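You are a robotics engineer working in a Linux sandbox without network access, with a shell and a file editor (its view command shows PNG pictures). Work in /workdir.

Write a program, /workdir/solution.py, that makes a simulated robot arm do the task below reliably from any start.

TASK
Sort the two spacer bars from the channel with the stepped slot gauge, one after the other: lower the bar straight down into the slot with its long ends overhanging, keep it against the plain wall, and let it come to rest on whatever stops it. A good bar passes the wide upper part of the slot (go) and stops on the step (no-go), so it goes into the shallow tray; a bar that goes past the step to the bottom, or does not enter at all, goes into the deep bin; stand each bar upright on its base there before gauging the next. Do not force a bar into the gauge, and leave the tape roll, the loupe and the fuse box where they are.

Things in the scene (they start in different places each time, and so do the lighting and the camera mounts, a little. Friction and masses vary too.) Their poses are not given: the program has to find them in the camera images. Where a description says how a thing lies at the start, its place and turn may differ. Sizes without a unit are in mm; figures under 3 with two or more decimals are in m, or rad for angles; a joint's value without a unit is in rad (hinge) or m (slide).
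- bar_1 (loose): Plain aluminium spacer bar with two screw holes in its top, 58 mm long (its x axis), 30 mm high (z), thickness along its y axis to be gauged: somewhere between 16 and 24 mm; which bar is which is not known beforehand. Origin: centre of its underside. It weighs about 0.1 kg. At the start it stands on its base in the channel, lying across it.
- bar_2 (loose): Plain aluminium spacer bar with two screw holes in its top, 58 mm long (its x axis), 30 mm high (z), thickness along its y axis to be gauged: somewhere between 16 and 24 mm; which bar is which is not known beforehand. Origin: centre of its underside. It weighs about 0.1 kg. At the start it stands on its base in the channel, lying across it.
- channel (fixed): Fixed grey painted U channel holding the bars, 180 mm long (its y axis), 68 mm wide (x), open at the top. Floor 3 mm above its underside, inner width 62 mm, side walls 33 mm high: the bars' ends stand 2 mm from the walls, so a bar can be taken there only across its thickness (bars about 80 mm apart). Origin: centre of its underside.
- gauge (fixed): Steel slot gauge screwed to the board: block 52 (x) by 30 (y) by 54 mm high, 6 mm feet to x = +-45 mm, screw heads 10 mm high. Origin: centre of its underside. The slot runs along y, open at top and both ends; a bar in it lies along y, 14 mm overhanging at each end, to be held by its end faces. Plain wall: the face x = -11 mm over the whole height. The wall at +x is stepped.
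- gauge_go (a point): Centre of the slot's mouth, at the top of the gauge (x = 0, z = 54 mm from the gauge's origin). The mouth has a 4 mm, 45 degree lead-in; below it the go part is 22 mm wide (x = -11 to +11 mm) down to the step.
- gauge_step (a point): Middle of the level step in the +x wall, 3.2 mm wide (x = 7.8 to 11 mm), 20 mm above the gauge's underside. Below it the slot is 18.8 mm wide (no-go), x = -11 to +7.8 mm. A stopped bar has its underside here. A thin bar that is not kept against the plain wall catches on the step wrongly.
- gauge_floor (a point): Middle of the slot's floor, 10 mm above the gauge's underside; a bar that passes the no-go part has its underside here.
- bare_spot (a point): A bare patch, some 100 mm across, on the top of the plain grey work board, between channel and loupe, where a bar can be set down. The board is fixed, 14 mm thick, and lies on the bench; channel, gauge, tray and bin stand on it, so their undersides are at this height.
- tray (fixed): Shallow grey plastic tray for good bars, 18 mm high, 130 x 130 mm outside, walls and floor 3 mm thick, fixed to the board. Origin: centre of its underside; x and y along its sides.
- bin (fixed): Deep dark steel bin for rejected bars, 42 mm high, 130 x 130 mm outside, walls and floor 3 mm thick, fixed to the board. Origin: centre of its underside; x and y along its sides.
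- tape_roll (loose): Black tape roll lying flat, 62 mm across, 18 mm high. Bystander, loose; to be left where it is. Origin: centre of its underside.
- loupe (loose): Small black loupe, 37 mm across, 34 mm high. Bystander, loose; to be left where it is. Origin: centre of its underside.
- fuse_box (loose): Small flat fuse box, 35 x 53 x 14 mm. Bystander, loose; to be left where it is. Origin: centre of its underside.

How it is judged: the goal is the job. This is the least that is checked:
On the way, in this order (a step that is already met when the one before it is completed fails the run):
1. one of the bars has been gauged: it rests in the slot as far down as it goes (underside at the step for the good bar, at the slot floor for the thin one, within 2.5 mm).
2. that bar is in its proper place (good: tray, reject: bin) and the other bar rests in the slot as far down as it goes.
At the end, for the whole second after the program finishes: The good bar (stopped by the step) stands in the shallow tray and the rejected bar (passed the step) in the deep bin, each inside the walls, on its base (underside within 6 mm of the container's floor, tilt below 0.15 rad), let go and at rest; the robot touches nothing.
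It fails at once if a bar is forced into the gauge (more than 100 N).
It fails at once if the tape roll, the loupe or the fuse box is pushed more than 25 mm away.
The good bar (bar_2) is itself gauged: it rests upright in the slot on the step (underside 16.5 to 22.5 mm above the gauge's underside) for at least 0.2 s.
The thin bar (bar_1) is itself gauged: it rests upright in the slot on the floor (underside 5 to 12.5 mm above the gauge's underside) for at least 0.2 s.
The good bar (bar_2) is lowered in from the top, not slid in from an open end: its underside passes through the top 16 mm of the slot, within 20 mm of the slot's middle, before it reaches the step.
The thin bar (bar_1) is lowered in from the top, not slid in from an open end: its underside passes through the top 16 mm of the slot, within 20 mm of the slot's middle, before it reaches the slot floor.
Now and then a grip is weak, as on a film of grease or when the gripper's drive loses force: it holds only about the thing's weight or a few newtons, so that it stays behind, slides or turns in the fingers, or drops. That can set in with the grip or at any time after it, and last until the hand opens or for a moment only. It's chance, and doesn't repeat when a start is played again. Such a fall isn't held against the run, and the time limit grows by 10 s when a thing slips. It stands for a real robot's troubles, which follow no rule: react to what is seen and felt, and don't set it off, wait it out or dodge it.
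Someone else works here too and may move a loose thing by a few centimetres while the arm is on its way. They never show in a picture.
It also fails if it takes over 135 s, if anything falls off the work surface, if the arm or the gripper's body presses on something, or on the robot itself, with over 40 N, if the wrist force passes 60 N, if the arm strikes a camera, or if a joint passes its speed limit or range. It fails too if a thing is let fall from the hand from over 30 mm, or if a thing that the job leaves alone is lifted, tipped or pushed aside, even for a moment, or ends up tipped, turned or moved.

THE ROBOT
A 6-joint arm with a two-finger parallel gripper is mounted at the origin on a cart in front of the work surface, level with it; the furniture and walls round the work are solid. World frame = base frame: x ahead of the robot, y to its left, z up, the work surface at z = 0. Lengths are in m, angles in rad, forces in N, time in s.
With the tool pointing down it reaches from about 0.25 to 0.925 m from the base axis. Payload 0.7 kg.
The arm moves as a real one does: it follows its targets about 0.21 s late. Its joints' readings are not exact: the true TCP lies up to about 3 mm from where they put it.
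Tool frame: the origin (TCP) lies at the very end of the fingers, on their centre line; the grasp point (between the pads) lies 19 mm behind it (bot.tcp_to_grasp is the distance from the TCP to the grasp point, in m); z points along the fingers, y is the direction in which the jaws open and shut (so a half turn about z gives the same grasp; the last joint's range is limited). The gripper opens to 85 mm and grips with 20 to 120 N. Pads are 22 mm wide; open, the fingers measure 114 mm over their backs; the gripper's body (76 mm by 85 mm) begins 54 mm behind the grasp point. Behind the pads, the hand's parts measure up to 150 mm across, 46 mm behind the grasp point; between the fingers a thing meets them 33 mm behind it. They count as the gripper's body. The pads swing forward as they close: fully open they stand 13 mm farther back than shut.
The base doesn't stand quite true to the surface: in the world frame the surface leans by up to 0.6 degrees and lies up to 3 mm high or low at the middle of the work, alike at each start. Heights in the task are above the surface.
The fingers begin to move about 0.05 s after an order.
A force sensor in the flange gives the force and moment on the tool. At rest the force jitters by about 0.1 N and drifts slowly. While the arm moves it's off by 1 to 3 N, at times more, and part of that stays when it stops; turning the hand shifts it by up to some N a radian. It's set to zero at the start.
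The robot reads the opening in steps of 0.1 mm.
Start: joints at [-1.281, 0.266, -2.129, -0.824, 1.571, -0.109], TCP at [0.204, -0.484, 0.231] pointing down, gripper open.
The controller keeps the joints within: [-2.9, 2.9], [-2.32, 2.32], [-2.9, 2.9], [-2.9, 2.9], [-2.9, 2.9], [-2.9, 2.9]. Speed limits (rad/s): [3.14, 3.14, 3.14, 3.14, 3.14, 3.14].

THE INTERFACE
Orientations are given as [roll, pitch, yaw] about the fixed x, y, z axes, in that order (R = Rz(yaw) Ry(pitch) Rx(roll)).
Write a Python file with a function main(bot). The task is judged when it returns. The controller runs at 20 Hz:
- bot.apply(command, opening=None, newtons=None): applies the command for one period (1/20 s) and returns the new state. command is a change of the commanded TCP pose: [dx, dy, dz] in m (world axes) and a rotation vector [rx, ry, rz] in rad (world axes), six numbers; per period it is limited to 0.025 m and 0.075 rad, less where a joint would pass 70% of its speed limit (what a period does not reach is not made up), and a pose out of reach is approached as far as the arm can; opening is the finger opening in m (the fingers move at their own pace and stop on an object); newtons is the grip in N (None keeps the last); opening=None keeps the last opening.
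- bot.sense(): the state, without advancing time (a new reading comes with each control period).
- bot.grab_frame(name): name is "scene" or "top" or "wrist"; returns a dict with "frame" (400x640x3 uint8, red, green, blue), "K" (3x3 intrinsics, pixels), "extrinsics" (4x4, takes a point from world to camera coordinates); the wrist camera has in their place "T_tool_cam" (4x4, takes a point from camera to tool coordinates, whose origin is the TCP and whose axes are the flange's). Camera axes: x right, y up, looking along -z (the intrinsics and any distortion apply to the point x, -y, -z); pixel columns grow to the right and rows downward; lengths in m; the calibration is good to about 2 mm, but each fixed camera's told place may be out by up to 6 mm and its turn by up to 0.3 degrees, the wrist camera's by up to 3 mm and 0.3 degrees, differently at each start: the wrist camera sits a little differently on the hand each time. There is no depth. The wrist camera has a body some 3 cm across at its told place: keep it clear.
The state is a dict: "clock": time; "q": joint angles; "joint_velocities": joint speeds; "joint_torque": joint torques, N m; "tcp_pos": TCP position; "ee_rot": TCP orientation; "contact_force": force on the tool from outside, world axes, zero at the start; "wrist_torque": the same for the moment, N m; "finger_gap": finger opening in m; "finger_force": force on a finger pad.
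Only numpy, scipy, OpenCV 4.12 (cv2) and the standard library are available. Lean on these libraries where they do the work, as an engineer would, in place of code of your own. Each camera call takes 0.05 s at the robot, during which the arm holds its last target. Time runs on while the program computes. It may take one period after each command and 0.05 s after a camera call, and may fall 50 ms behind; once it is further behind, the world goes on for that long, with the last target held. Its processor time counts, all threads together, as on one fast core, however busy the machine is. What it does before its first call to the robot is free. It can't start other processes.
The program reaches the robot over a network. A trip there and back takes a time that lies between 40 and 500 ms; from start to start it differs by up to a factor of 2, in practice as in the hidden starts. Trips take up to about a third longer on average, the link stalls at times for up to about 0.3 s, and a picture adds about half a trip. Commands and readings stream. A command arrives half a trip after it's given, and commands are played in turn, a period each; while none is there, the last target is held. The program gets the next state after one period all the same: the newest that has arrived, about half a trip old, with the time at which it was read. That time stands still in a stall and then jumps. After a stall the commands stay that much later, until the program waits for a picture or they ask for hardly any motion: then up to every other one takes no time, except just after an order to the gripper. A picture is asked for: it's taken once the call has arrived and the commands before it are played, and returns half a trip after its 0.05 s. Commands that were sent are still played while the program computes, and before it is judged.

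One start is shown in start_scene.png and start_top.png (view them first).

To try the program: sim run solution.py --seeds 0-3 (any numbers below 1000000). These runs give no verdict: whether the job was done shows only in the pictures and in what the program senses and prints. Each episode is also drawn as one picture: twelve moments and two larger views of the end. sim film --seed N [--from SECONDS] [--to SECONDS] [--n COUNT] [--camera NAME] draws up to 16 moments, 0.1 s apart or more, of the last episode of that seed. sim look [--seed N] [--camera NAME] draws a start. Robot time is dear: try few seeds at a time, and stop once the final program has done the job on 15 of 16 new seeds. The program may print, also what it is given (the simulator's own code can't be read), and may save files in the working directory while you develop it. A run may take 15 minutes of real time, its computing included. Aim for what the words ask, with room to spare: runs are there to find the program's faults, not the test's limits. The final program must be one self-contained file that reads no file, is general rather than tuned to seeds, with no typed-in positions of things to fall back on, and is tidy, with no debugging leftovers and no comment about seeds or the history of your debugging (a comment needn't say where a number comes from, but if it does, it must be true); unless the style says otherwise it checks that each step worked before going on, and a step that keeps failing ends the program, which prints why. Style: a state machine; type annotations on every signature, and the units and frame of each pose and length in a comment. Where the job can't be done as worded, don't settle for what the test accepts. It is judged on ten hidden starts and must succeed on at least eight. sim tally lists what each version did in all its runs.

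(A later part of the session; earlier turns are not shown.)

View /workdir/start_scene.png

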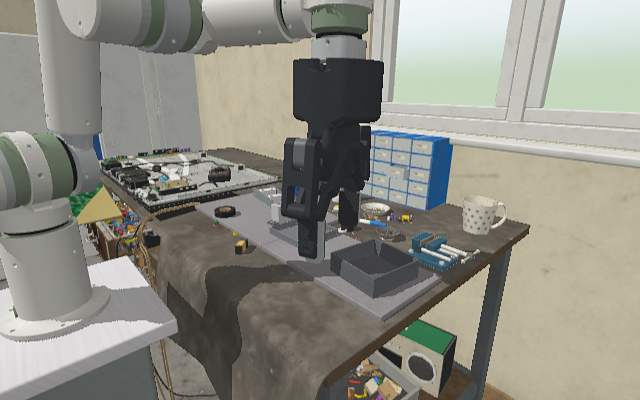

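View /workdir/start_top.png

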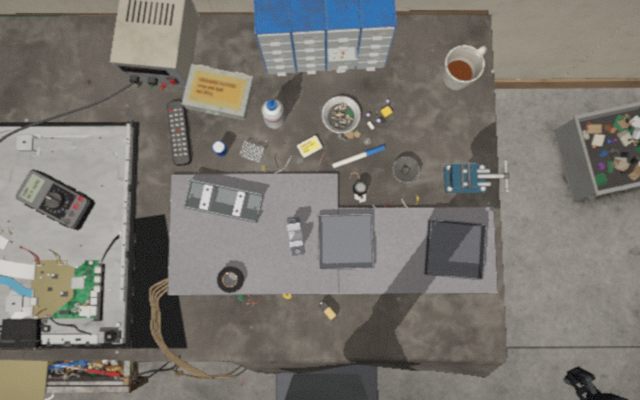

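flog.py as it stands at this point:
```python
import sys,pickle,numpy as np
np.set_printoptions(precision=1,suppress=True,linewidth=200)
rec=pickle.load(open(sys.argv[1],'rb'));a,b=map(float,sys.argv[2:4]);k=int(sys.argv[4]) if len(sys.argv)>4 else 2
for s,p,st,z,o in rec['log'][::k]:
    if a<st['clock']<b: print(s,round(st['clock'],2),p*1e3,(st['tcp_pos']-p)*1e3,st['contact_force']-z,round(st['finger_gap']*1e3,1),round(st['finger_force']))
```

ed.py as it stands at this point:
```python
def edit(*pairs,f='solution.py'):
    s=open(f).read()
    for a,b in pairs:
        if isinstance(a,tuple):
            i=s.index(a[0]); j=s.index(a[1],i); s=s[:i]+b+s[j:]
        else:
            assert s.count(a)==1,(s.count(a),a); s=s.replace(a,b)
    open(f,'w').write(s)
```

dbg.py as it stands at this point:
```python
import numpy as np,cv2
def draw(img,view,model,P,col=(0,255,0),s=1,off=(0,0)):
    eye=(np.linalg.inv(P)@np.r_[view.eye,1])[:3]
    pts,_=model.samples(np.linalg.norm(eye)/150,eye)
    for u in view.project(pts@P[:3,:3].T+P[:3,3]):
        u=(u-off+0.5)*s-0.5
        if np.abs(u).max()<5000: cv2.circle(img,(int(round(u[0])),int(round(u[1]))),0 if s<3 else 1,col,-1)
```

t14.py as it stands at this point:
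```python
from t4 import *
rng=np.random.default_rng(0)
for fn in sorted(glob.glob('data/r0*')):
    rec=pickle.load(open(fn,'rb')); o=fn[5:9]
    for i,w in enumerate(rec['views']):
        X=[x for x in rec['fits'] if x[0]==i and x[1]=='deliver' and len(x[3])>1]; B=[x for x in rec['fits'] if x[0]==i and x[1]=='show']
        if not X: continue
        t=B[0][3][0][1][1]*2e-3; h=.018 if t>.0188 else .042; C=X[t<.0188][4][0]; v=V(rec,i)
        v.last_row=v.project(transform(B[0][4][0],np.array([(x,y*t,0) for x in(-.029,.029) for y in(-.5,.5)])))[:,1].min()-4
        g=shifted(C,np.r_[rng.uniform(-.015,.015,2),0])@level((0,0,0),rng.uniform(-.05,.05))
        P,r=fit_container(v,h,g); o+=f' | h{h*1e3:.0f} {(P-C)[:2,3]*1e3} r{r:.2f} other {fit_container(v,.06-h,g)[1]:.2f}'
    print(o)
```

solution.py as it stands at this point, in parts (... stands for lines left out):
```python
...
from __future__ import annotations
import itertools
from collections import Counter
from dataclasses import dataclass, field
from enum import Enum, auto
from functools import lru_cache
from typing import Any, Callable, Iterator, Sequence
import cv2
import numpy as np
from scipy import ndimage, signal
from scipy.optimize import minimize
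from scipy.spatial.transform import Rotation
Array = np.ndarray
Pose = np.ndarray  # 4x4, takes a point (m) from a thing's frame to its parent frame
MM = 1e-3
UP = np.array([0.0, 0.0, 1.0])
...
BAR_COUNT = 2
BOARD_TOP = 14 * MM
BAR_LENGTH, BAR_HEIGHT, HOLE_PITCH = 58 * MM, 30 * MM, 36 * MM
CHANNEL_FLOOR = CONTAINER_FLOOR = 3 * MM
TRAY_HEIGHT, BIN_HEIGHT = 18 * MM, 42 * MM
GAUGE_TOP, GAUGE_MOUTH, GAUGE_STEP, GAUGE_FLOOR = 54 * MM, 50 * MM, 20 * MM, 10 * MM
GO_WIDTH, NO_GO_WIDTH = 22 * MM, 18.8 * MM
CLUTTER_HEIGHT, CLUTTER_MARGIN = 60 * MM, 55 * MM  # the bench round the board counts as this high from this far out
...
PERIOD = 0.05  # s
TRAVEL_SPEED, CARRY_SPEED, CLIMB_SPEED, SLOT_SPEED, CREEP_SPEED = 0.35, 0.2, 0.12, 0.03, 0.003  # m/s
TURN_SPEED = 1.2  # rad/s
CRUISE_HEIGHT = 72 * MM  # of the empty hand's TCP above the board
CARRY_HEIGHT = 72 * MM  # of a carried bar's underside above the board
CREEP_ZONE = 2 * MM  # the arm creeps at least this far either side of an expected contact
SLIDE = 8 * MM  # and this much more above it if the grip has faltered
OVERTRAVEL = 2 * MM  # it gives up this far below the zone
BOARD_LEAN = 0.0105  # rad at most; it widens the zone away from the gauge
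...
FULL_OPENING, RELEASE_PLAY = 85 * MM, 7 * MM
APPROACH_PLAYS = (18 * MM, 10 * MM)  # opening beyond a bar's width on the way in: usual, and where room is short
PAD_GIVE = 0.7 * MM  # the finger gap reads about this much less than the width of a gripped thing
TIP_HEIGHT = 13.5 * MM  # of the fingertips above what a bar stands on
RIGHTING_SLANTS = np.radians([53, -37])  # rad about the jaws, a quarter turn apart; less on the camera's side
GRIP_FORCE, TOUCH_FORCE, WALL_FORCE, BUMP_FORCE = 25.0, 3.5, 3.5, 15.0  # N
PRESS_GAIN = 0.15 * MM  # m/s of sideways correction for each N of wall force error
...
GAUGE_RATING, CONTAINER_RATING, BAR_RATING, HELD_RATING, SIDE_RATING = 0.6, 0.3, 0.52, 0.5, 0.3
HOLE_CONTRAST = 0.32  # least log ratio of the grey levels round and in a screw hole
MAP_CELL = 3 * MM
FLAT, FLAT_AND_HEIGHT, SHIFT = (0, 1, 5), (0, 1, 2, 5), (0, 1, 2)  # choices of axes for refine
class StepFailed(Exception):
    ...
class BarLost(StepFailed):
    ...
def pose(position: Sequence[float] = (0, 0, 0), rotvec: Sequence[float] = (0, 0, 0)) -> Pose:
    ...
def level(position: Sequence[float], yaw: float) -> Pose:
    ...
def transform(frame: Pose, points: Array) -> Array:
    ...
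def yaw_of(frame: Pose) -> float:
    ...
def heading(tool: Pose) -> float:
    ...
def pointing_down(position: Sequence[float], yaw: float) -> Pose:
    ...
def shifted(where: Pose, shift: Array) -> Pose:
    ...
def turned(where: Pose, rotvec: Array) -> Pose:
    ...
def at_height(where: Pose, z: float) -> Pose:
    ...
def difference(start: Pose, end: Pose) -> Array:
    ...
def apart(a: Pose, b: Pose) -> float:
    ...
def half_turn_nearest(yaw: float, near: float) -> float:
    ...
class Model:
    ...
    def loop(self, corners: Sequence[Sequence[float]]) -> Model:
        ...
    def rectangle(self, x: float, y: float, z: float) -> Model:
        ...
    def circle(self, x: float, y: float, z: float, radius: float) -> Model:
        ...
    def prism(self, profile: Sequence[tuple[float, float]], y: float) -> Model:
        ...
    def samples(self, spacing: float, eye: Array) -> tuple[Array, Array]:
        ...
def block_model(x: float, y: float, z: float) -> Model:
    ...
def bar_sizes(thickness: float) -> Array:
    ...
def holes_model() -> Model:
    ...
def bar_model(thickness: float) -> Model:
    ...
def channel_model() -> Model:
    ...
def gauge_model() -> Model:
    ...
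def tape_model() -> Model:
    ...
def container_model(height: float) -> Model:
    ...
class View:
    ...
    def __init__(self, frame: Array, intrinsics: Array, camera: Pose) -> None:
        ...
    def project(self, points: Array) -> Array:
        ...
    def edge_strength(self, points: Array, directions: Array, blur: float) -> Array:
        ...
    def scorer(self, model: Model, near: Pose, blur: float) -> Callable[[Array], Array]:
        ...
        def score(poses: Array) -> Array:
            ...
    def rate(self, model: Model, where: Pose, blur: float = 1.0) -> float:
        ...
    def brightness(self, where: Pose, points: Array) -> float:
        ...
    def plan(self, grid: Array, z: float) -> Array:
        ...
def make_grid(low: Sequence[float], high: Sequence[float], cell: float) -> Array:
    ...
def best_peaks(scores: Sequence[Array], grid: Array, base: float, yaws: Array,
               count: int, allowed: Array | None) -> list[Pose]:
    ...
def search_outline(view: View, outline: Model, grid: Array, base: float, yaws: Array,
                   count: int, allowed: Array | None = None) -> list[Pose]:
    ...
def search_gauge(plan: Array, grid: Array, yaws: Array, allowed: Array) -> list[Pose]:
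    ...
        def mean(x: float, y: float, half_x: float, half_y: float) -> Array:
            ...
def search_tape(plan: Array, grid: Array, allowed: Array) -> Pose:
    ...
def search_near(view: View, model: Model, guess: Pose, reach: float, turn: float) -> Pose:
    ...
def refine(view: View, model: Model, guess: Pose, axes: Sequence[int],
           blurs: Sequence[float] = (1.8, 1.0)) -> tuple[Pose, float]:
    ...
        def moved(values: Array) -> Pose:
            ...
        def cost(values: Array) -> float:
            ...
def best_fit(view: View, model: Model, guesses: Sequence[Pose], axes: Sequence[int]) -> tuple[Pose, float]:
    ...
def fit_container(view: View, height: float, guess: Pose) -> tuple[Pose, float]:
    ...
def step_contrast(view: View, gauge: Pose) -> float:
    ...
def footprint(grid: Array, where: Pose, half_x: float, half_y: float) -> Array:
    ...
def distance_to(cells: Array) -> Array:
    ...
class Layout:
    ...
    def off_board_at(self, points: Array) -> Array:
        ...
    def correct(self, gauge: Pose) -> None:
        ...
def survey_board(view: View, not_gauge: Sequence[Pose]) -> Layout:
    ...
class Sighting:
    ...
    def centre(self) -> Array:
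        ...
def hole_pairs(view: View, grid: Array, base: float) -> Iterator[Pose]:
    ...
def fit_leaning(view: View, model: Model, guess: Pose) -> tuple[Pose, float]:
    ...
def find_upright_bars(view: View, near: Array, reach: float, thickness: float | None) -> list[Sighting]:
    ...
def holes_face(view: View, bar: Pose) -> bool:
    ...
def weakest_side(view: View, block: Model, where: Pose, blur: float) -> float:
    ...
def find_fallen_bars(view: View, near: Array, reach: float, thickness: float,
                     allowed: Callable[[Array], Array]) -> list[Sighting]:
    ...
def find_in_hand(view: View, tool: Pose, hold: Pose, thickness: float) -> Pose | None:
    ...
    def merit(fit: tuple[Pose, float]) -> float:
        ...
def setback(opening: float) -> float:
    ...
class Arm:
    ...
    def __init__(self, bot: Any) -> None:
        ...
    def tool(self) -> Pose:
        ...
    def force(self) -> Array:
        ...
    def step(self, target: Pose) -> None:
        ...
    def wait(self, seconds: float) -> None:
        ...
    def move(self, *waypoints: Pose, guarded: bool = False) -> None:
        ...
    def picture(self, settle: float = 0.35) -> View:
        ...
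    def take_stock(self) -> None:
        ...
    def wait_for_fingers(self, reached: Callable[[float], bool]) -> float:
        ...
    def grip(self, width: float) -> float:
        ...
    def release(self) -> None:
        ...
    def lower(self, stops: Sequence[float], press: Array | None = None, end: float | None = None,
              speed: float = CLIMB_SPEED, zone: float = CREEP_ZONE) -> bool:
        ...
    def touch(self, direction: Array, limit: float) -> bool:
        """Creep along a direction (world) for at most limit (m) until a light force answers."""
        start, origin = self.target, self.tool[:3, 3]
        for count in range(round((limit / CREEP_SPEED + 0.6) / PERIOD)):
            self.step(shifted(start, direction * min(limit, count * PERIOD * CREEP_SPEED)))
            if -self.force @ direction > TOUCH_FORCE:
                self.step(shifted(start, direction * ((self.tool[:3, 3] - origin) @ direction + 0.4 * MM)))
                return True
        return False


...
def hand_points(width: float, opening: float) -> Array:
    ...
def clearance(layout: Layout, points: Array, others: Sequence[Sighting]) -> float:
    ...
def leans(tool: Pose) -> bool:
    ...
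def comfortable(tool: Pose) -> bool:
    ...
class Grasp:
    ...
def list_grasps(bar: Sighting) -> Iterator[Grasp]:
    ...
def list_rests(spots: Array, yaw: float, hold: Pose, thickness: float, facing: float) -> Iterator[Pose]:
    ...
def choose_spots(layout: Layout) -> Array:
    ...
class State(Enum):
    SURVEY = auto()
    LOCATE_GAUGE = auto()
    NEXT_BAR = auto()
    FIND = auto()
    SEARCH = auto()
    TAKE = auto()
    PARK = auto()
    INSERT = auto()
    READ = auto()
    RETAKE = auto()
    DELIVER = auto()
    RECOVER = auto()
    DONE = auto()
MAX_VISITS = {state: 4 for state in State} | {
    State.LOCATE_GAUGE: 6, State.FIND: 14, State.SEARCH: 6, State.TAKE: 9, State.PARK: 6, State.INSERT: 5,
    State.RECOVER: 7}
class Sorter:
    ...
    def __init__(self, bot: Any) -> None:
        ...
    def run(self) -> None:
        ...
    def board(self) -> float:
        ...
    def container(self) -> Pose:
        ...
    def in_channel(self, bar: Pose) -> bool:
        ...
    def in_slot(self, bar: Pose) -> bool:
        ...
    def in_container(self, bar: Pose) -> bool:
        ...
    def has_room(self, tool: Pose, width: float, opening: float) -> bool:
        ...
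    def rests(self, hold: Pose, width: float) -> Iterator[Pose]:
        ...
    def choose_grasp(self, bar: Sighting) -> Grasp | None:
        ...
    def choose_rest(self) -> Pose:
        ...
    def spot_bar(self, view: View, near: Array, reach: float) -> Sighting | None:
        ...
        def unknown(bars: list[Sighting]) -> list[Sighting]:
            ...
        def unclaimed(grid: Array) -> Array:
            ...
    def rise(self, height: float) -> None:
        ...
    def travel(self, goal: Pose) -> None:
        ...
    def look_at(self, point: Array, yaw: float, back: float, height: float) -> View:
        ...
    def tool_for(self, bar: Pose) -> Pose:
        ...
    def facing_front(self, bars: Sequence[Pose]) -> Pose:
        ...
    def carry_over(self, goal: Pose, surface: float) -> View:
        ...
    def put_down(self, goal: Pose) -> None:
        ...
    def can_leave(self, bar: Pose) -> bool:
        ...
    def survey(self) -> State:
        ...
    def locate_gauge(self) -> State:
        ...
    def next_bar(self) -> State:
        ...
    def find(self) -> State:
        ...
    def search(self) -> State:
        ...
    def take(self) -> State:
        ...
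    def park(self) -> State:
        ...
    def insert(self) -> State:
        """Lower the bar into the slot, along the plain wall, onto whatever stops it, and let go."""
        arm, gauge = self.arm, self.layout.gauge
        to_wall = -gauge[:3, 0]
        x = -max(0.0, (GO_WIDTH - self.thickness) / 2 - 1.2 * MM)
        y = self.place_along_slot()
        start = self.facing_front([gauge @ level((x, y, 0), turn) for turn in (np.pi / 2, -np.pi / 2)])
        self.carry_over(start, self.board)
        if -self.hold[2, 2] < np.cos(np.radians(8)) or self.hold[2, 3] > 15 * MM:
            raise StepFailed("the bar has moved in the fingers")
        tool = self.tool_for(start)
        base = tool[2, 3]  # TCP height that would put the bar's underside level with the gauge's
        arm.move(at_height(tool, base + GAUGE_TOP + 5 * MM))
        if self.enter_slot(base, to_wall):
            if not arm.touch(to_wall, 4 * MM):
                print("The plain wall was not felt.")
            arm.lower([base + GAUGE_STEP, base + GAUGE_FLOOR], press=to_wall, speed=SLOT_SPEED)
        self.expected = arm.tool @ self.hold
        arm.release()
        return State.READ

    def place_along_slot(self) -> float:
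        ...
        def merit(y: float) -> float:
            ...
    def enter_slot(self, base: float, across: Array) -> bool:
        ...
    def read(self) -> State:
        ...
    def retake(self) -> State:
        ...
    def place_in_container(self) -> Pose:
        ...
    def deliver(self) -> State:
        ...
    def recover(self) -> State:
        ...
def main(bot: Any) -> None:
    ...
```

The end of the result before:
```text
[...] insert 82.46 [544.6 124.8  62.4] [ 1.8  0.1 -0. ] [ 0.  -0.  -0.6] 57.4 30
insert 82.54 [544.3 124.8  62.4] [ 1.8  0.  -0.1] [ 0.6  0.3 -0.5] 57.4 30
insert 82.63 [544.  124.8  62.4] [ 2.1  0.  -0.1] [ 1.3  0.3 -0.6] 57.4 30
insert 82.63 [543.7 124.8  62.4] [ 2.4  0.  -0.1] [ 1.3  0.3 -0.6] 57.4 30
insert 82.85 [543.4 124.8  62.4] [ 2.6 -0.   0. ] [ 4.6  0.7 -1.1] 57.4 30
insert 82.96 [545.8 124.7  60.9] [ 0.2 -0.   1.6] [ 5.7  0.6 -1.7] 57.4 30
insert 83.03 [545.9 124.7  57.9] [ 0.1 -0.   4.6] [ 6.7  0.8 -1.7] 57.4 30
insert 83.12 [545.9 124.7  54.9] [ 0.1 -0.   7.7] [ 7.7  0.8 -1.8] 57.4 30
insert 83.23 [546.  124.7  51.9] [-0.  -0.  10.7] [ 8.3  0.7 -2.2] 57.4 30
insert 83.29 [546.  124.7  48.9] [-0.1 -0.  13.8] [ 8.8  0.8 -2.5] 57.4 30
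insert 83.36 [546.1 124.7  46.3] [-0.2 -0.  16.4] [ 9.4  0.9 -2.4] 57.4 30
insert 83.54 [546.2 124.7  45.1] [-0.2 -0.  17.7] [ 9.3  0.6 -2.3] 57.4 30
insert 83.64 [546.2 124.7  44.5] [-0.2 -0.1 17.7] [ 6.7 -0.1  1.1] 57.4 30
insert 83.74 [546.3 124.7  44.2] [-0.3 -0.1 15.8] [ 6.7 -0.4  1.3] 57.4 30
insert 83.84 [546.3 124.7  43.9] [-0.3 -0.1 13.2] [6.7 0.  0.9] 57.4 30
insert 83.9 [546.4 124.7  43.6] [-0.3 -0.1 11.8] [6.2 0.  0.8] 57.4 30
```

```bash
cd /workdir && python3 flog.py data/r029_514.pkl 36.2 41.7 3; cat > wf.py <<'E'
import sys,pickle,glob,numpy as np
np.set_printoptions(precision=1,suppress=True,linewidth=220)
for fn in sorted(glob.glob('data/r0*'))[-6:]:
    rec=pickle.load(open(fn,'rb')); M=rec['marks']
    for (n,t,i),(n2,t2,j) in zip(M,M[1:]):
        if n=='insert' and n2=='read':
            L=rec['log'][i:j]; z=np.array([l[2]['tcp_pos'][2] for l in L])*1e3; F=np.array([np.hypot(*(l[2]['contact_force']-l[3])[:2]) for l in L])
            zs=np.arange(60,z.min(),-2.5); print(fn[5:9],np.array([F[np.argmax(z<q)] for q in zs]))
E
python3 wf.py
```

```text
insert 36.35 [544.6 124.8  44.6] [-0.2 -0.2 16.8] [ 4.   0.2 -1.3] 57.4 29
insert 36.48 [544.6 124.8  43.8] [ 0.1 -0.1 16.7] [-0.3  0.3  0. ] 57.4 29
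insert 36.64 [544.5 124.8  43.4] [ 0.  -0.1 11.4] [-0.2  0.1 -0.1] 57.4 29
insert 36.78 [544.5 124.8  42.9] [ 0.  -0.1  6.9] [ 0.2  0.7 -0.1] 57.4 29
insert 36.95 [544.4 124.8  42.5] [ 0.1 -0.1  3.5] [0.5 0.1 0.5] 57.4 29
insert 37.08 [544.3 124.8  42. ] [ 0.1 -0.1  2.6] [ 0.5 -0.2  0.3] 57.4 29
insert 37.23 [544.3 124.8  41.6] [ 0.2 -0.1  2.2] [-0.3 -0.   0.3] 57.4 29
insert 37.39 [544.2 124.8  41.1] [ 0.3 -0.1  2.1] [-0.8 -0.2  0. ] 57.4 29
insert 37.55 [544.1 124.8  40.7] [ 0.3 -0.1  2.1] [0.7 0.2 0.3] 57.4 29
insert 37.7 [544.1 124.8  40.2] [ 0.4 -0.1  2.2] [0.2 0.1 0.4] 57.4 29
insert 37.83 [544.  124.8  39.8] [ 0.5 -0.1  2.3] [0.6 0.3 0.6] 57.4 29
insert 37.96 [543.9 124.8  39.3] [ 0.5 -0.1  2.4] [1.3 0.3 0.3] 57.4 29
insert 38.12 [543.9 124.8  38.9] [ 0.6 -0.1  2.4] [2.  0.2 0.6] 57.4 29
insert 38.27 [543.9 124.8  38.4] [ 0.6 -0.1  2.4] [2.6 0.3 0.1] 57.4 29
insert 38.44 [543.8 124.8  38. ] [ 0.6 -0.1  2.4] [3.5 0.2 0.8] 57.4 29
insert 38.6 [543.8 124.8  37.5] [ 0.6 -0.2  2.4] [3.8 0.7 0.9] 57.4 29
insert 38.73 [543.9 124.8  35.4] [ 0.6 -0.1  4.2] [ 5.2 -0.9  0.8] 57.4 29
insert 38.88 [543.9 124.8  34.1] [0.6 0.2 5.1] [ 4.5 -0.1  1.1] 57.4 29
insert 38.97 [543.9 124.8  33.6] [0.5 0.2 5.4] [ 4.6 -0.2  0.8] 57.4 29
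insert 39.17 [543.9 124.8  33.1] [0.5 0.3 5.2] [5.  0.1 1.5] 57.4 29
insert 39.35 [544.  124.8  32.7] [0.5 0.3 4.3] [4.7 0.2 0.8] 57.4 29
insert 39.49 [544.  124.8  32.2] [0.4 0.4 3.2] [5.3 0.3 1.1] 57.4 29
insert 39.62 [544.1 124.8  31.8] [0.4 0.3 2.8] [5.1 0.3 1.4] 57.4 29
insert 39.78 [544.1 124.8  31.3] [0.3 0.3 2.7] [5.3 0.1 1.5] 57.4 29
insert 39.85 [544.1 124.8  30.9] [0.3 0.3 2.9] [ 5.4 -0.1  1.7] 57.4 29
insert 40.09 [544.2 124.8  30.4] [0.3 0.3 2.6] [6.1 0.1 2. ] 57.4 29
insert 40.23 [544.2 124.8  30. ] [0.2 0.3 2.7] [6.1 0.1 1.9] 57.4 29
insert 40.35 [544.3 124.8  29.5] [0.1 0.3 2.7] [ 6.2 -0.   1.9] 57.4 29
insert 40.48 [544.4 124.8  29.1] [0.1 0.3 2.8] [6.3 0.3 1.7] 57.4 29
insert 40.66 [544.4 124.8  28.6] [-0.   0.3  2.7] [6.8 0.2 1.7] 57.4 29
insert 40.78 [544.5 124.8  28.2] [-0.   0.3  3. ] [ 2.4 -0.4  7.5] 57.4 30
insert 40.98 [544.5 124.8  31.2] [ 0.1  0.4 -0. ] [-2.8 -0.7 13.8] 57.4 31
insert 41.14 [544.5 124.8  31.2] [ 0.4  0.4 -0.1] [-3.7 -0.4 16.7] 57.4 31
insert 41.15 [544.5 124.8  31.2] [ 0.4  0.4 -0. ] [-3.7 -0.6 16.8] 57.4 31
insert 41.43 [544.5 124.8  31.2] [ 0.8  0.5 -0.1] [-5.  -0.5 20.8] 57.4 32
insert 41.57 [544.5 124.8  31.2] [-0.8  0.3 -1.5] [-0.4 -0.1  1.6] 64.3 0
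r024 [1. 1. 1. 1. 1. 1. 1. 1. 1. 1. 1. 1. 1. 1. 1.]
r024 [0.2 0.2 0.2 0.2 0.2 0.2 0.2 0.2 0.2 0.2 0.2 0.2 0.2 0.2 0.2]
r025 [0.9 0.9 0.9 0.9 0.9 0.9 0.9 0.9 0.9 0.9 0.9 0.9 0.9 0.9 0.9]
r025 [0.3 0.3 0.3 0.3 0.3 0.3 0.3 0.3 0.3 0.3 0.3 0.3 0.3 0.3 0.3]
r026 [1.6 1.6 1.6 1.6 1.6 1.6 1.6 1.6 1.6 1.6 1.6 1.6 1.6 1.6]
r026 [0.2 0.2 0.2 0.2 0.2 0.2 0.2 0.2 0.2 0.2 0.2 0.2 0.2 0.2 0.2]
r027 [0.2 0.2 0.2 0.2 0.2 0.2 0.2 0.2 0.2 0.2 0.2 0.2 0.2 0.2 0.2]
r027 [0.8 0.8 0.8 0.8 0.8 0.8 0.8 0.8 0.8 0.8 0.8 0.8 0.8 0.8 0.8]
r028 [0.5 0.5 0.5 0.5 0.5 0.5 0.5 0.5 0.5 0.5 0.5 0.5 0.5 0.5 0.5]
r028 [0.1 0.1 0.1 0.1 0.1 0.1 0.1 0.1 0.1 0.1 0.1 0.1 0.1 0.1 0.1]
r029 [1.4 1.4 1.4 1.4 1.4 1.4 1.4 1.4 1.4 1.4 1.4 1.4 1.4 1.4 1.4 1.4]
r029 [1.8 1.8 1.8 1.8 1.8 1.8 1.8 1.8 1.8 1.8 1.8 1.8 1.8 1.8 1.8 1.8]
```

```bash
cd /workdir && sed -i 's|L=rec\[.log.\]\[i:j\]; z=|L=rec["log"][i:j]; k=int(np.argmax([l[2]["tcp_pos"][2] for l in L])); L=L[k:]; z=|' wf.py && python3 wf.py
```

```text
r024 [6.3 5.2 4.5 5.3 5.3 5.4 5.5]
r024 [3.3 4.3 4.9 4.5 4.5 4.1 2.1 2.7 3.4 4.4 4.9 0.2]
r025 [4.7 4.2 5.3 5.3 4.6 4.7 0.2]
r025 [4.7 4.8 5.1 4.7 4.9 4.2 4.1 3.2 2.3 2.7 0.9]
r026 [2.3 3.2 2.9 3.4 2.4 0.6 3.4 4.5 5.3 5.6 0.4]
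r026 [4.5 4.8 6.1 5.3 5.4 6.2]
r027 [2.6 2.  2.5 3.5 3.8 3.8 4.2 4.9 4.5 5.1 5.9 1.2]
r027 [4.2 4.3 5.3 5.3 4.7 4.8 4.7 0.2]
r028 [4.4 4.8 4.5 5.  5.  4.4 2.  0.4 1.6 2.8 4.8 0.1]
r028 [5.9 4.7 4.4 5.6 5.8 5.2 4.9 0.3]
r029 [0.5 0.6 0.3 0.5 0.7 0.2 0.5 0.2 3.9 4.7 5.3 6.1 0.4]
r029 [6.7 6.7 6.4 5.6 5.9 6.  5.8 6.9 0.2]
```

```bash
cd /workdir && python3 - <<'E'
from ed import edit
edit(("(limit / CREEP_SPEED + 0.6)","(limit / CREEP_SPEED + 1.0)"),("arm.touch(to_wall, 4 * MM)","arm.touch(to_wall, 5.5 * MM)"))
E
md5sum solution.py; sim run solution.py --seeds 300-305 2>&1 | tail -80
```

```text
84a39031074239b644c563136b3dd282  solution.py
seed 300: ran (96.88 s, 2.88 s of it while the program computed)
  peaks (forces smoothed over 0.04 s; joint_speed as a share of its limit): {'wrist_N': 26.07, 'joint_speed': 0.37}
  printed:
    The bar (20.3 mm) is on the step: good.
    The bar (17.2 mm) passed the step: reject.
    Both bars are gauged and sorted.
seed 301: ran (44.28 s, 2.91 s of it while the program computed)
  peaks (forces smoothed over 0.04 s; joint_speed as a share of its limit): {'wrist_N': 29.7, 'joint_speed': 0.38}
  printed:
    TAKE failed: the fingers closed to 67.7 mm instead of 58.0 mm.
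    TAKE failed: the fingers closed to 67.6 mm instead of 58.0 mm.
    Stopped: FIND was tried too often; last trouble: the fingers closed to 67.6 mm instead of 58.0 mm.
seed 302: ran (89.63 s, 3.1 s of it while the program computed)
  peaks (forces smoothed over 0.04 s; joint_speed as a share of its limit): {'wrist_N': 18.48, 'joint_speed': 0.45}
  printed:
    The bar (17.2 mm) passed the step: reject.
    The bar (20.5 mm) is on the step: good.
    Both bars are gauged and sorted.
seed 303: ran (95.92 s, 3.06 s of it while the program computed)
  peaks (forces smoothed over 0.04 s; joint_speed as a share of its limit): {'wrist_N': 16.94, 'joint_speed': 0.39}
  printed:
    The bar (17.2 mm) passed the step: reject.
    The bar (20.5 mm) is on the step: good.
    Both bars are gauged and sorted.
seed 304: ran (96.15 s, 2.99 s of it while the program computed)
  peaks (forces smoothed over 0.04 s; joint_speed as a share of its limit): {'wrist_N': 18.6, 'joint_speed': 0.45}
  printed:
    The bar (17.2 mm) passed the step: reject.
    The bar (20.5 mm) is on the step: good.
    Both bars are gauged and sorted.
seed 305: ran (93.02 s, 2.89 s of it while the program computed)
  peaks (forces smoothed over 0.04 s; joint_speed as a share of its limit): {'wrist_N': 20.51, 'joint_speed': 0.39}
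  printed:
    The bar (20.5 mm) is on the step: good.
    The bar (17.3 mm) passed the step: reject.
    Both bars are gauged and sorted.
seed 300 drawn, picture: /workdir/pics/film_47_300.png
seed 301 drawn, picture: /workdir/pics/film_47_301.png
seed 302 drawn, picture: /workdir/pics/film_47_302.png
seed 303 drawn, picture: /workdir/pics/film_47_303.png
seed 304 drawn, picture: /workdir/pics/film_47_304.png
seed 305 drawn, picture: /workdir/pics/film_47_305.png
6 run
```

View /workdir/pics/film_47_301.png

```bash
cd /workdir && cat solution.py devtail.py > dev.py; sim run dev.py --seeds 301 2>&1 | tail -40; cat show.py
```

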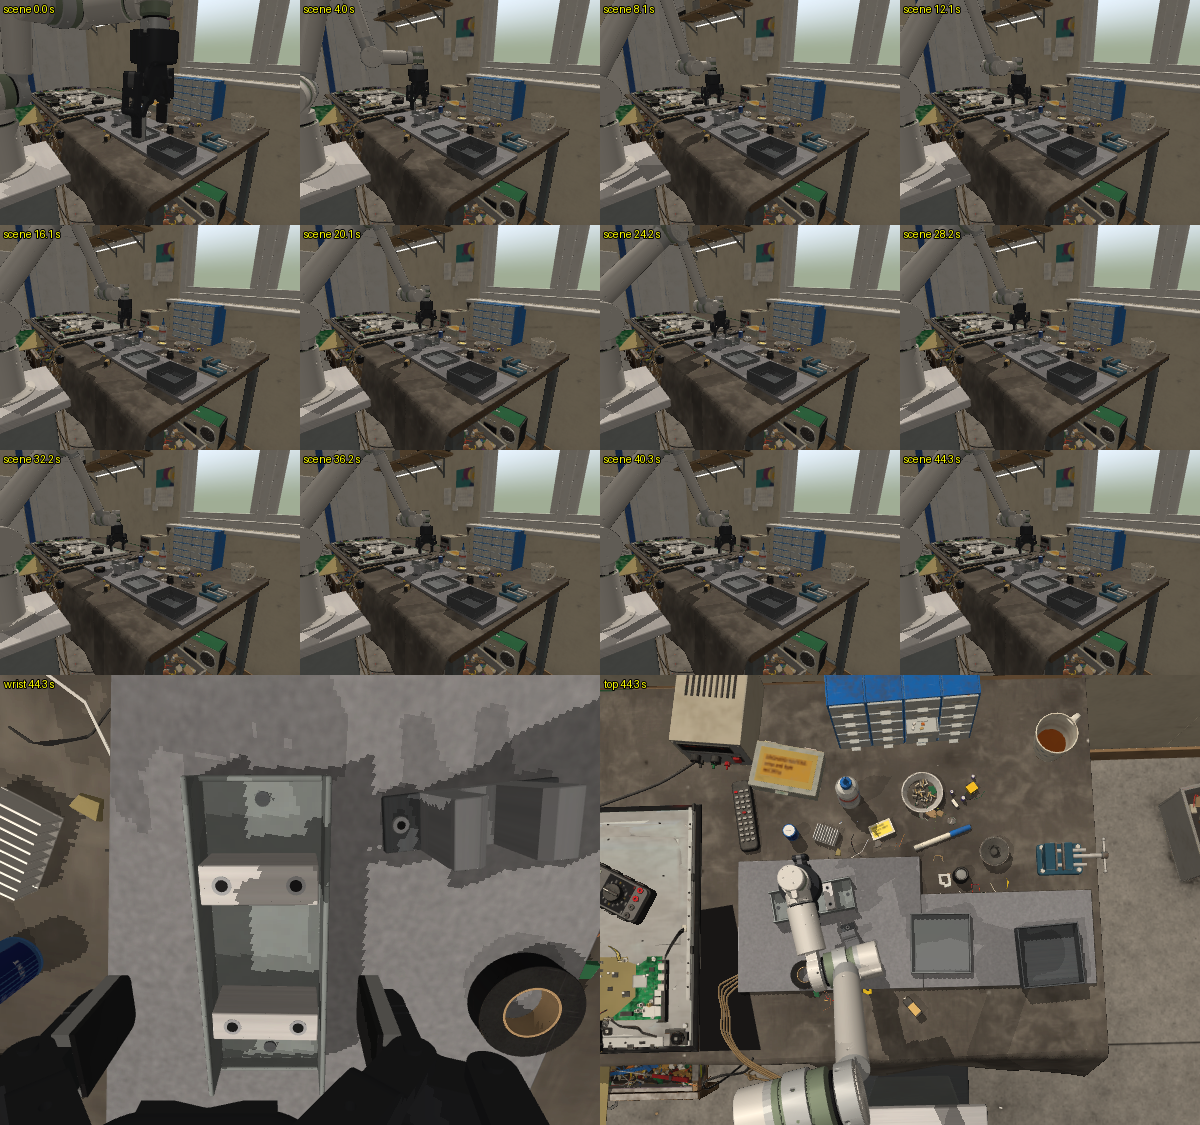

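```text
seed 301: ran (50.93 s, 2.99 s of it while the program computed)
  peaks (forces smoothed over 0.04 s; joint_speed as a share of its limit): {'wrist_N': 35.47, 'joint_speed': 0.38}
  printed:
    TAKE failed: the fingers closed to 67.6 mm instead of 58.0 mm.
    TAKE failed: the fingers closed to 67.7 mm instead of 58.0 mm.
    TAKE failed: the fingers closed to 67.7 mm instead of 58.0 mm.
    TAKE failed: the fingers closed to 67.7 mm instead of 58.0 mm.
    Stopped: FIND was tried too often; last trouble: the fingers closed to 67.7 mm instead of 58.0 mm.
    survey@0.5 locate_gauge@1.8 [0.93 [506.1 125.3  14.3] 15.2] locate_gauge@5.6 [0.99 [506.  124.3  15. ] 15.1] [1.04 [502.9 120.2  15. ] 15.3] [1.06 [503.6 123.5  15. ] 14.8] (step 0.88) (step 1.19) next_bar@12.2
    find@12.2 (bar 1.55 t20.0 d[38.4 18.3 -0.8] z2.2 up1)
    find@14.2 (bar 1.41 t20.0 d[2.8 1.4 1.1] z3.2 up1) take@16.9 recover@19.4
    find@19.4 (bar 1.77 t16.0 d[-13.4  80.3  -1. ] z2.2 up1)
    find@21.8 (bar 1.70 t19.0 d[ 13.  -79.6  -0.4] z1.8 up1)
    find@23.3 (bar 1.77 t16.0 d[-12.8  78.    1. ] z2.8 up1)
    find@25.0 (bar 1.36 t17.0 d[-0.7  1.8 -1. ] z1.8 up1) take@26.7 recover@29.1
    find@29.1 (bar 1.56 t19.0 d[ 13. -80.  -2.] z-0.2 up1)
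    find@31.4 (bar 1.77 t16.0 d[-12.3  78.5   2.7] z2.5 up1)
    find@33.1 (bar 1.35 t17.0 d[-0.8  1.8 -1. ] z1.5 up1) take@34.9 recover@37.3
    find@37.3 (bar 1.43 t19.0 d[ 13.1 -80.3  -1.3] z0.2 up1)
    find@39.8 (bar 1.76 t16.0 d[-12.4  78.3   2.6] z2.8 up1)
    find@41.3 (bar 1.35 t17.0 d[-0.8  1.9 -0.9] z1.9 up1) take@43.0 recover@45.4
    find@45.4 (bar 1.40 t19.0 d[ 13.4 -80.3  -1.5] z0.4 up1)
    find@47.7 (bar 1.76 t16.0 d[-12.6  78.9   1.9] z2.3 up1) end 49.3
    data/r030_69.pkl
seed 301 drawn, picture: /workdir/pics/film_48_301.png
1 run
import sys,pickle; from solution import *; from dbg import draw
rec=pickle.load(open(sys.argv[1],'rb')); O=[]
def V(i):
    s,n,f,st=rec['views'][i]
    return View(f['frame'],f['K'],np.linalg.inv(f['extrinsics']) if n=='top' else pose(st['tcp_pos'],Rotation.from_euler('xyz',st['ee_rot']).as_rotvec())@f['T_tool_cam'])
sel=[int(a) for a in sys.argv[2:]] or range(len(rec['views']))
for i in sel:
    s,n,f,st=rec['views'][i]; v=V(i); o=cv2.convertScaleAbs(f['frame'][...,::-1],alpha=1.3)
    F=[x for x in rec['fits'] if x[0]==i]
    for x in F:
        if x[1] in('show','locate_gauge') or len(x[3])>1: draw(o,v,Model(x[2],x[3]),x[4][0],(0,0,255))
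    cv2.putText(o,f'{i} {s} {st["clock"]:.1f}',(90,20),0,.6,(0,255,255),2); O.append(o[:,80:560])
while len(O)%4:O.append(O[0]*0)
cv2.imwrite('m.png',np.vstack([np.hstack(O[i:i+4]) for i in range(0,len(O),4)]))
```

```bash
cd /workdir && cat > t14.py <<'E'
from t4 import *
from dbg import draw
v=V(pickle.load(open('data/r030_69.pkl','rb')),0); L=survey_board(v,[])
x0,y0=110,130
o=cv2.resize(v.image[y0:y0+190,x0:x0+260,::-1].astype('u1'),None,fx=3,fy=3); a=o.copy()
draw(o,v,channel_model(),L.channel,(0,0,255),3,np.array([x0,y0])); draw(o,v,gauge_model(),L.gauge,(0,255,0),3,np.array([x0,y0]))
cv2.imwrite('m.png',cv2.convertScaleAbs(np.hstack([a,o]),alpha=1.4))
grid = make_grid((0.3, -0.55), (0.85, 0.55), MAP_CELL); half_turn = np.radians(np.arange(-90, 90, 4))
outline = Model().rectangle(33, 90, 33)
for y in (-40, 40): outline.loop([(-29, y - 10, 33), (29, y - 10, 33), (29, y + 10, 33), (-29, y + 10, 33)])
for g in search_outline(v, outline, grid, BOARD_TOP, half_turn, 8):
    r=refine(v,channel_model(),g,FLAT,(1.0,)); print(g[:2,3].round(3),np.degrees(yaw_of(g)).round(),r[0][:2,3].round(3),round(r[1],2))
E
python3 t14.py; cat t4.py | head -20
```

View /workdir/m.png

```text
[0.6 0.2] 10.0 [0.6 0.2] 0.93
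[0.6 0.2] 10.0 [0.6 0.2] 0.59
[0.6 0.3] 6.0 [0.6 0.3] 0.58
[0.6 0.2] 10.0 [0.6 0.2] 0.74
[ 0.6 -0.3] 2.0 [ 0.6 -0.3] 0.77
[0.6 0.1] 10.0 [0.6 0.1] 0.71
[0.6 0.1] 6.0 [0.6 0.1] 0.5
[ 0.7 -0.3] -6.0 [ 0.7 -0.3] 0.27
import sys,pickle,glob,time; import solution as S; from solution import *
np.set_printoptions(precision=1,suppress=True)
def V(rec,i):
    s,n,f,st=rec['views'][i]
    return View(f['frame'],f['K'],np.linalg.inv(f['extrinsics']) if n=='top' else pose(st['tcp_pos'],Rotation.from_euler('xyz',st['ee_rot']).as_rotvec())@f['T_tool_cam'])
if __name__=='__main__':
  for fn in sorted(glob.glob('data/r0*')):
    rec=pickle.load(open(fn,'rb'))
    G=[x for x in rec['fits'] if x[1]=='locate_gauge'][1][4][0]
    gi=[i for i,x in enumerate(rec['views']) if x[0]=='locate_gauge']
    G2,r=refine([V(rec,gi[-1]),V(rec,gi[-2])],gauge_model(),shifted(G,np.array([.001,.001,-.002])),FLAT_AND_HEIGHT)
    print(fn,G[:3,3]*1e3,G2[:3,3]*1e3,round(r,2),np.degrees([yaw_of(G),yaw_of(G2)]))
    for x in rec['fits']:
        if x[1]=='show' and rec['views'][x[0]][0] in('read','find'):
            P=x[4][0]
            if apart(P,G)>.02: continue
            t=x[3][0][1][1]*2e-3; v=V(rec,x[0]); near=np.r_[P[:2,3],G[2,3]+(.02 if t>.0188 else .01)]
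            B=find_upright_bars(v,near,.025,t)
            top=Model(Model().rectangle(29,t*500,30).edges+holes_model().edges)
            print('  ',x[0],rec['views'][x[0]][0],round(t*1e3,1),[(round((b.pose[2,3]-G2[2,3])*1e3,1),round(b.rating,2),round(v.rate(holes_model(),b.pose),2), round((refine([v],top,b.pose,FLAT_AND_HEIGHT)[0][2,3]-G2[2,3])*1e3,1)) for b in B], len(list(hole_pairs(v,make_grid(near[:2]-.05,near[:2]+.05,MM),near[2]))))
```

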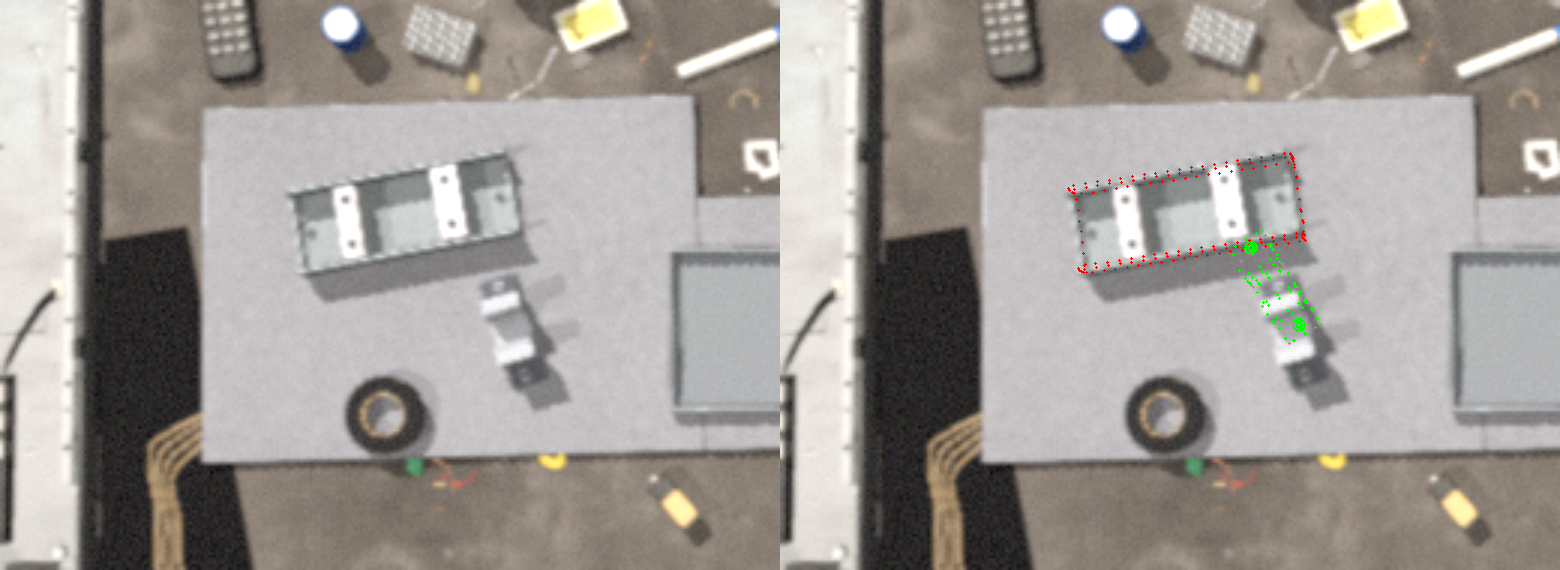

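```bash
cd /workdir && cat > t15.py <<'E'
from t4 import *
v=V(pickle.load(open('data/r030_69.pkl','rb')),0)
_r=S.refine
def r2(view,model,g,ax,bl=(1.8,1.0)):
    r=_r(view,model,g,ax,bl)
    if len(model.boxes)==7: print(g[:2,3]*1e3,np.degrees(yaw_of(g)).round(),r[0][:2,3]*1e3,np.degrees(yaw_of(r[0])).round(),round(r[1],2))
    return r
S.refine=r2
L=survey_board(v,[]); print(L.channel[:2,3]*1e3)
E
python3 t15.py; python3 show.py data/r030_69.pkl 2 3 4 5 6 7 8 9
```

View /workdir/m.png

```text
[585. -73.] -34.0 [585.5 -71.3] -35.0 0.01
[ 591. -109.] -26.0 [ 589.2 -108.2] -23.0 0.14
[ 591. -139.] -10.0 [ 591.1 -141.2] -9.0 0.17
[630. -79.] -82.0 [628.4 -79.4] -79.0 0.26
[585. -94.] 22.0 [583.3 -94.2] 20.0 0.03
[537. 134.] 38.0 [537.2 127.4] 31.0 0.33
[531.  98.] 22.0 [531.7  88. ] 36.0 0.25
[ 417. -229.] -50.0 [ 417.  -236.1] -36.0 0.11
[ 639. -115.] -50.0 [ 638.3 -111.9] -50.0 0.13
[ 627. -106.] -74.0 [ 627.9 -107.5] -75.0 0.13
[597.2 196.4]
```

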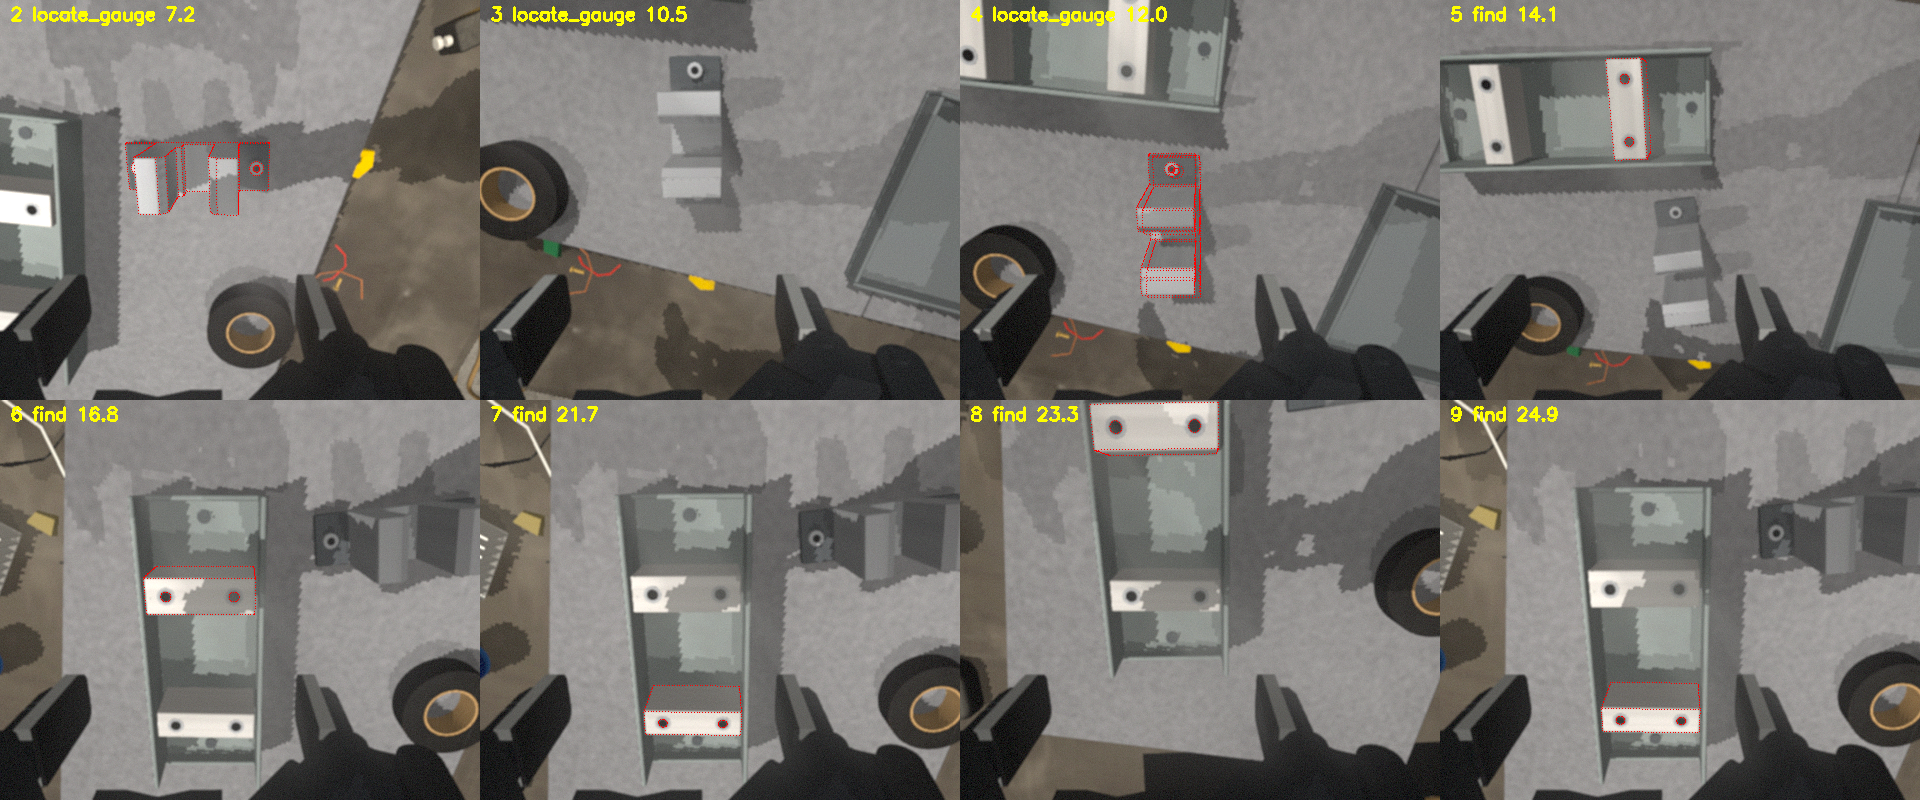

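```bash
cd /workdir && cat > t15.py <<'E'
from t4 import *
v=V(pickle.load(open('data/r030_69.pkl','rb')),0)
_s=S.search_gauge; _b=S.best_peaks; K={}
def bp(scores,grid,base,yaws,count,allowed):
    if count==10: K['s']=np.max(scores,axis=0); K['a']=allowed
    return _b(scores,grid,base,yaws,count,allowed)
S.best_peaks=bp
L=survey_board(v,[]); print(L.tape[:2,3]*1e3)
p=v.plan(L.grid,.014)[...,::-1]
g=lambda a: np.dstack([a]*3)
o=np.vstack([np.hstack([p,g(K['a']*200.)]),np.hstack([g(L.bare*200.),g(K['s']*5+100)])])
cv2.imwrite('m.png',cv2.resize(o,None,fx=2.2,fy=2.2))
E
python3 t15.py; cat > t16.py <<'E'
from t4 import *
R=[]
for fn in sorted(glob.glob('data/r0*')):
    rec=pickle.load(open(fn,'rb'))
    for x in rec['fits']:
        if x[1]=='show' and rec['views'][x[0]][0] in('read','find') and x[4][0][2,2]>.9:
            v=V(rec,x[0]); P=x[4][0]; grid=make_grid(P[:2,3]-.04,P[:2,3]+.04,MM)
            grey=cv2.GaussianBlur(np.log(v.plan(grid,P[2,3]+.03).mean(axis=2)+12),(0,0),1.0)
            c=cv2.erode(grey,cv2.circle(np.zeros((13,13),np.uint8),(6,6),5,1))-grey
            H=transform(P,np.array([[-.018,0,.03],[.018,0,.03]]))
            hole,beside=(v.brightness(P,[(-q,0,30),(q,0,30)]) for q in (18,10))
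            R.append((min(c[np.linalg.norm(grid-h[:2],axis=2)<.002].max() for h in H),round(hole/beside,2),fn[5:9],x[0]))
R.sort(); print(len(R),[(round(float(r[0]),2),)+r[1:] for r in R[:20]])
rec=pickle.load(open('data/r030_69.pkl','rb')); F={x[0]:x[4][0] for x in rec['fits'] if x[1]=='show'}
for i,j in ((7,6),(8,7),(9,6)):
    v=V(rec,i);P=F[j]; grid=make_grid(P[:2,3]-.04,P[:2,3]+.04,MM)
    grey=cv2.GaussianBlur(np.log(v.plan(grid,P[2,3]+.03).mean(axis=2)+12),(0,0),1.0)
    c=cv2.erode(grey,cv2.circle(np.zeros((13,13),np.uint8),(6,6),5,1))-grey
    H=transform(P,np.array([[-.018,0,.03],[.018,0,.03]]))
    print(i,[round(float(c[np.linalg.norm(grid-h[:2],axis=2)<.004].max()),2) for h in H])
E
OMP_NUM_THREADS=1 python3 t16.py
```

View /workdir/m.png

```text
[435. 218.]
258 [(0.31, 0.4, 'r030', 6), (0.32, 0.47, 'r030', 10), (0.32, 0.49, 'r030', 16), (0.32, 0.49, 'r030', 13), (0.45, 0.47, 'r030', 5), (0.49, 0.26, 'r023', 7), (0.51, 0.38, 'r022', 11), (0.51, 0.37, 'r022', 17), (0.52, 0.25, 'r020', 4), (0.54, 0.26, 'r023', 14), (0.54, 0.24, 'r026', 11), (0.54, 0.37, 'r006', 17), (0.54, 0.39, 'r006', 6), (0.54, 0.41, 'r006', 4), (0.55, 0.31, 'r020', 11), (0.55, 0.32, 'r020', 17), (0.55, 0.36, 'r022', 4), (0.56, 0.37, 'r006', 13), (0.56, 0.25, 'r023', 5), (0.56, 0.3, 'r023', 9)]
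7 [0.31, 0.77]
8 [0.3, 0.75]
9 [0.29, 0.77]
[ WARN:0@2.004] global loadsave.cpp:1063 imwrite_ Unsupported depth image for selected encoder is fallbacked to CV_8U.
```

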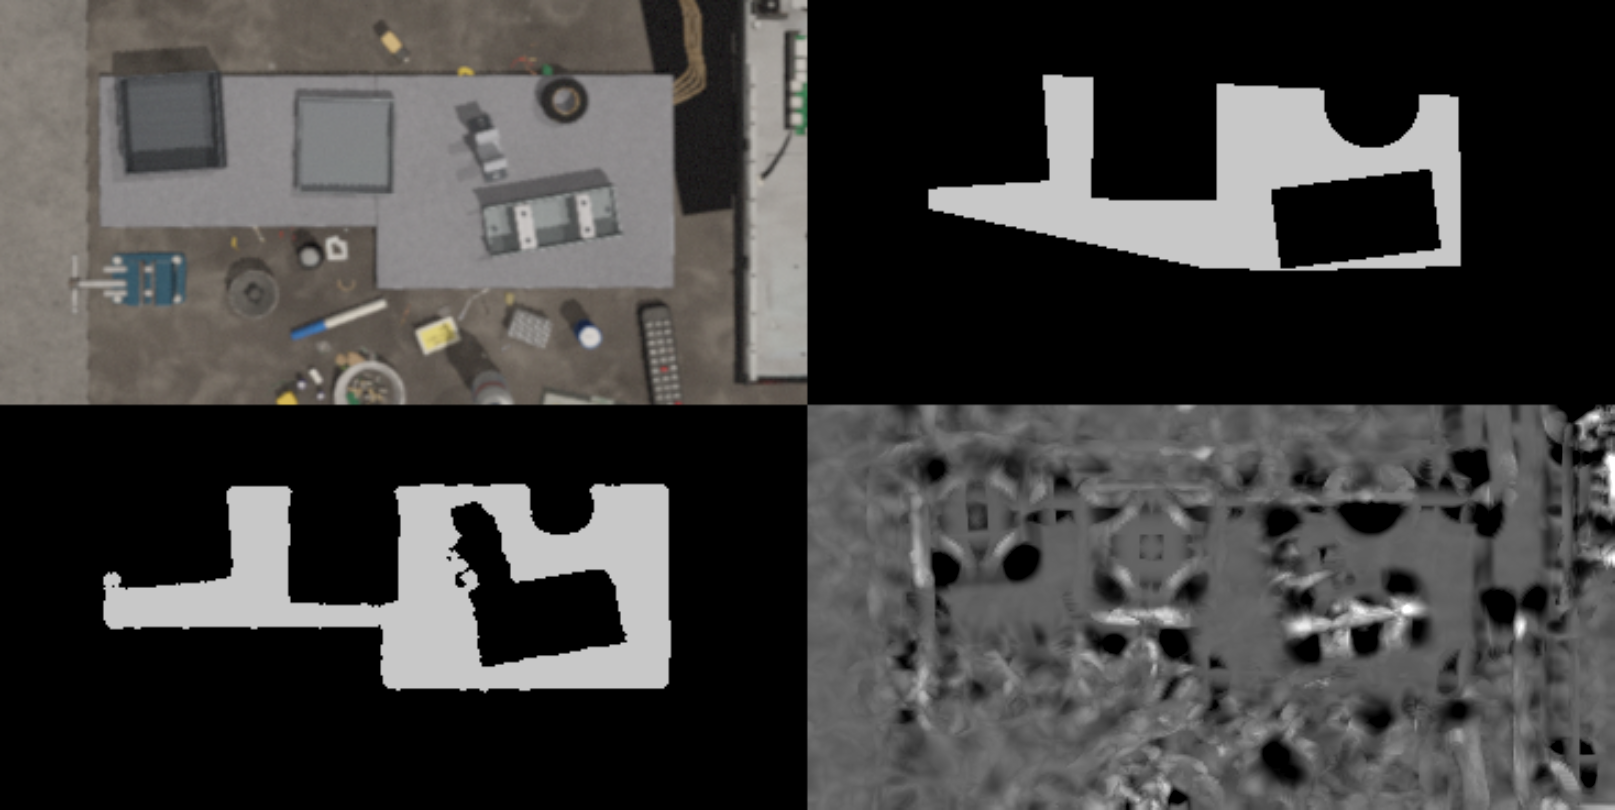

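```bash
cd /workdir && sim look --seed 49 --camera top; ls -la data/top_48.png; python3 -c "
import cv2;print(cv2.imread('data/top_48.png').shape)"; ls pics | grep -v film | head
```

```text
picture: /workdir/pics/look_50.png
-rw-r--r-- 1 agent agent 409878 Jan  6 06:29 data/top_48.png
(400, 640, 3)
look_1.png
look_10.png
look_11.png
look_12.png
look_13.png
look_14.png
look_15.png
look_16.png
look_17.png
look_18.png
```

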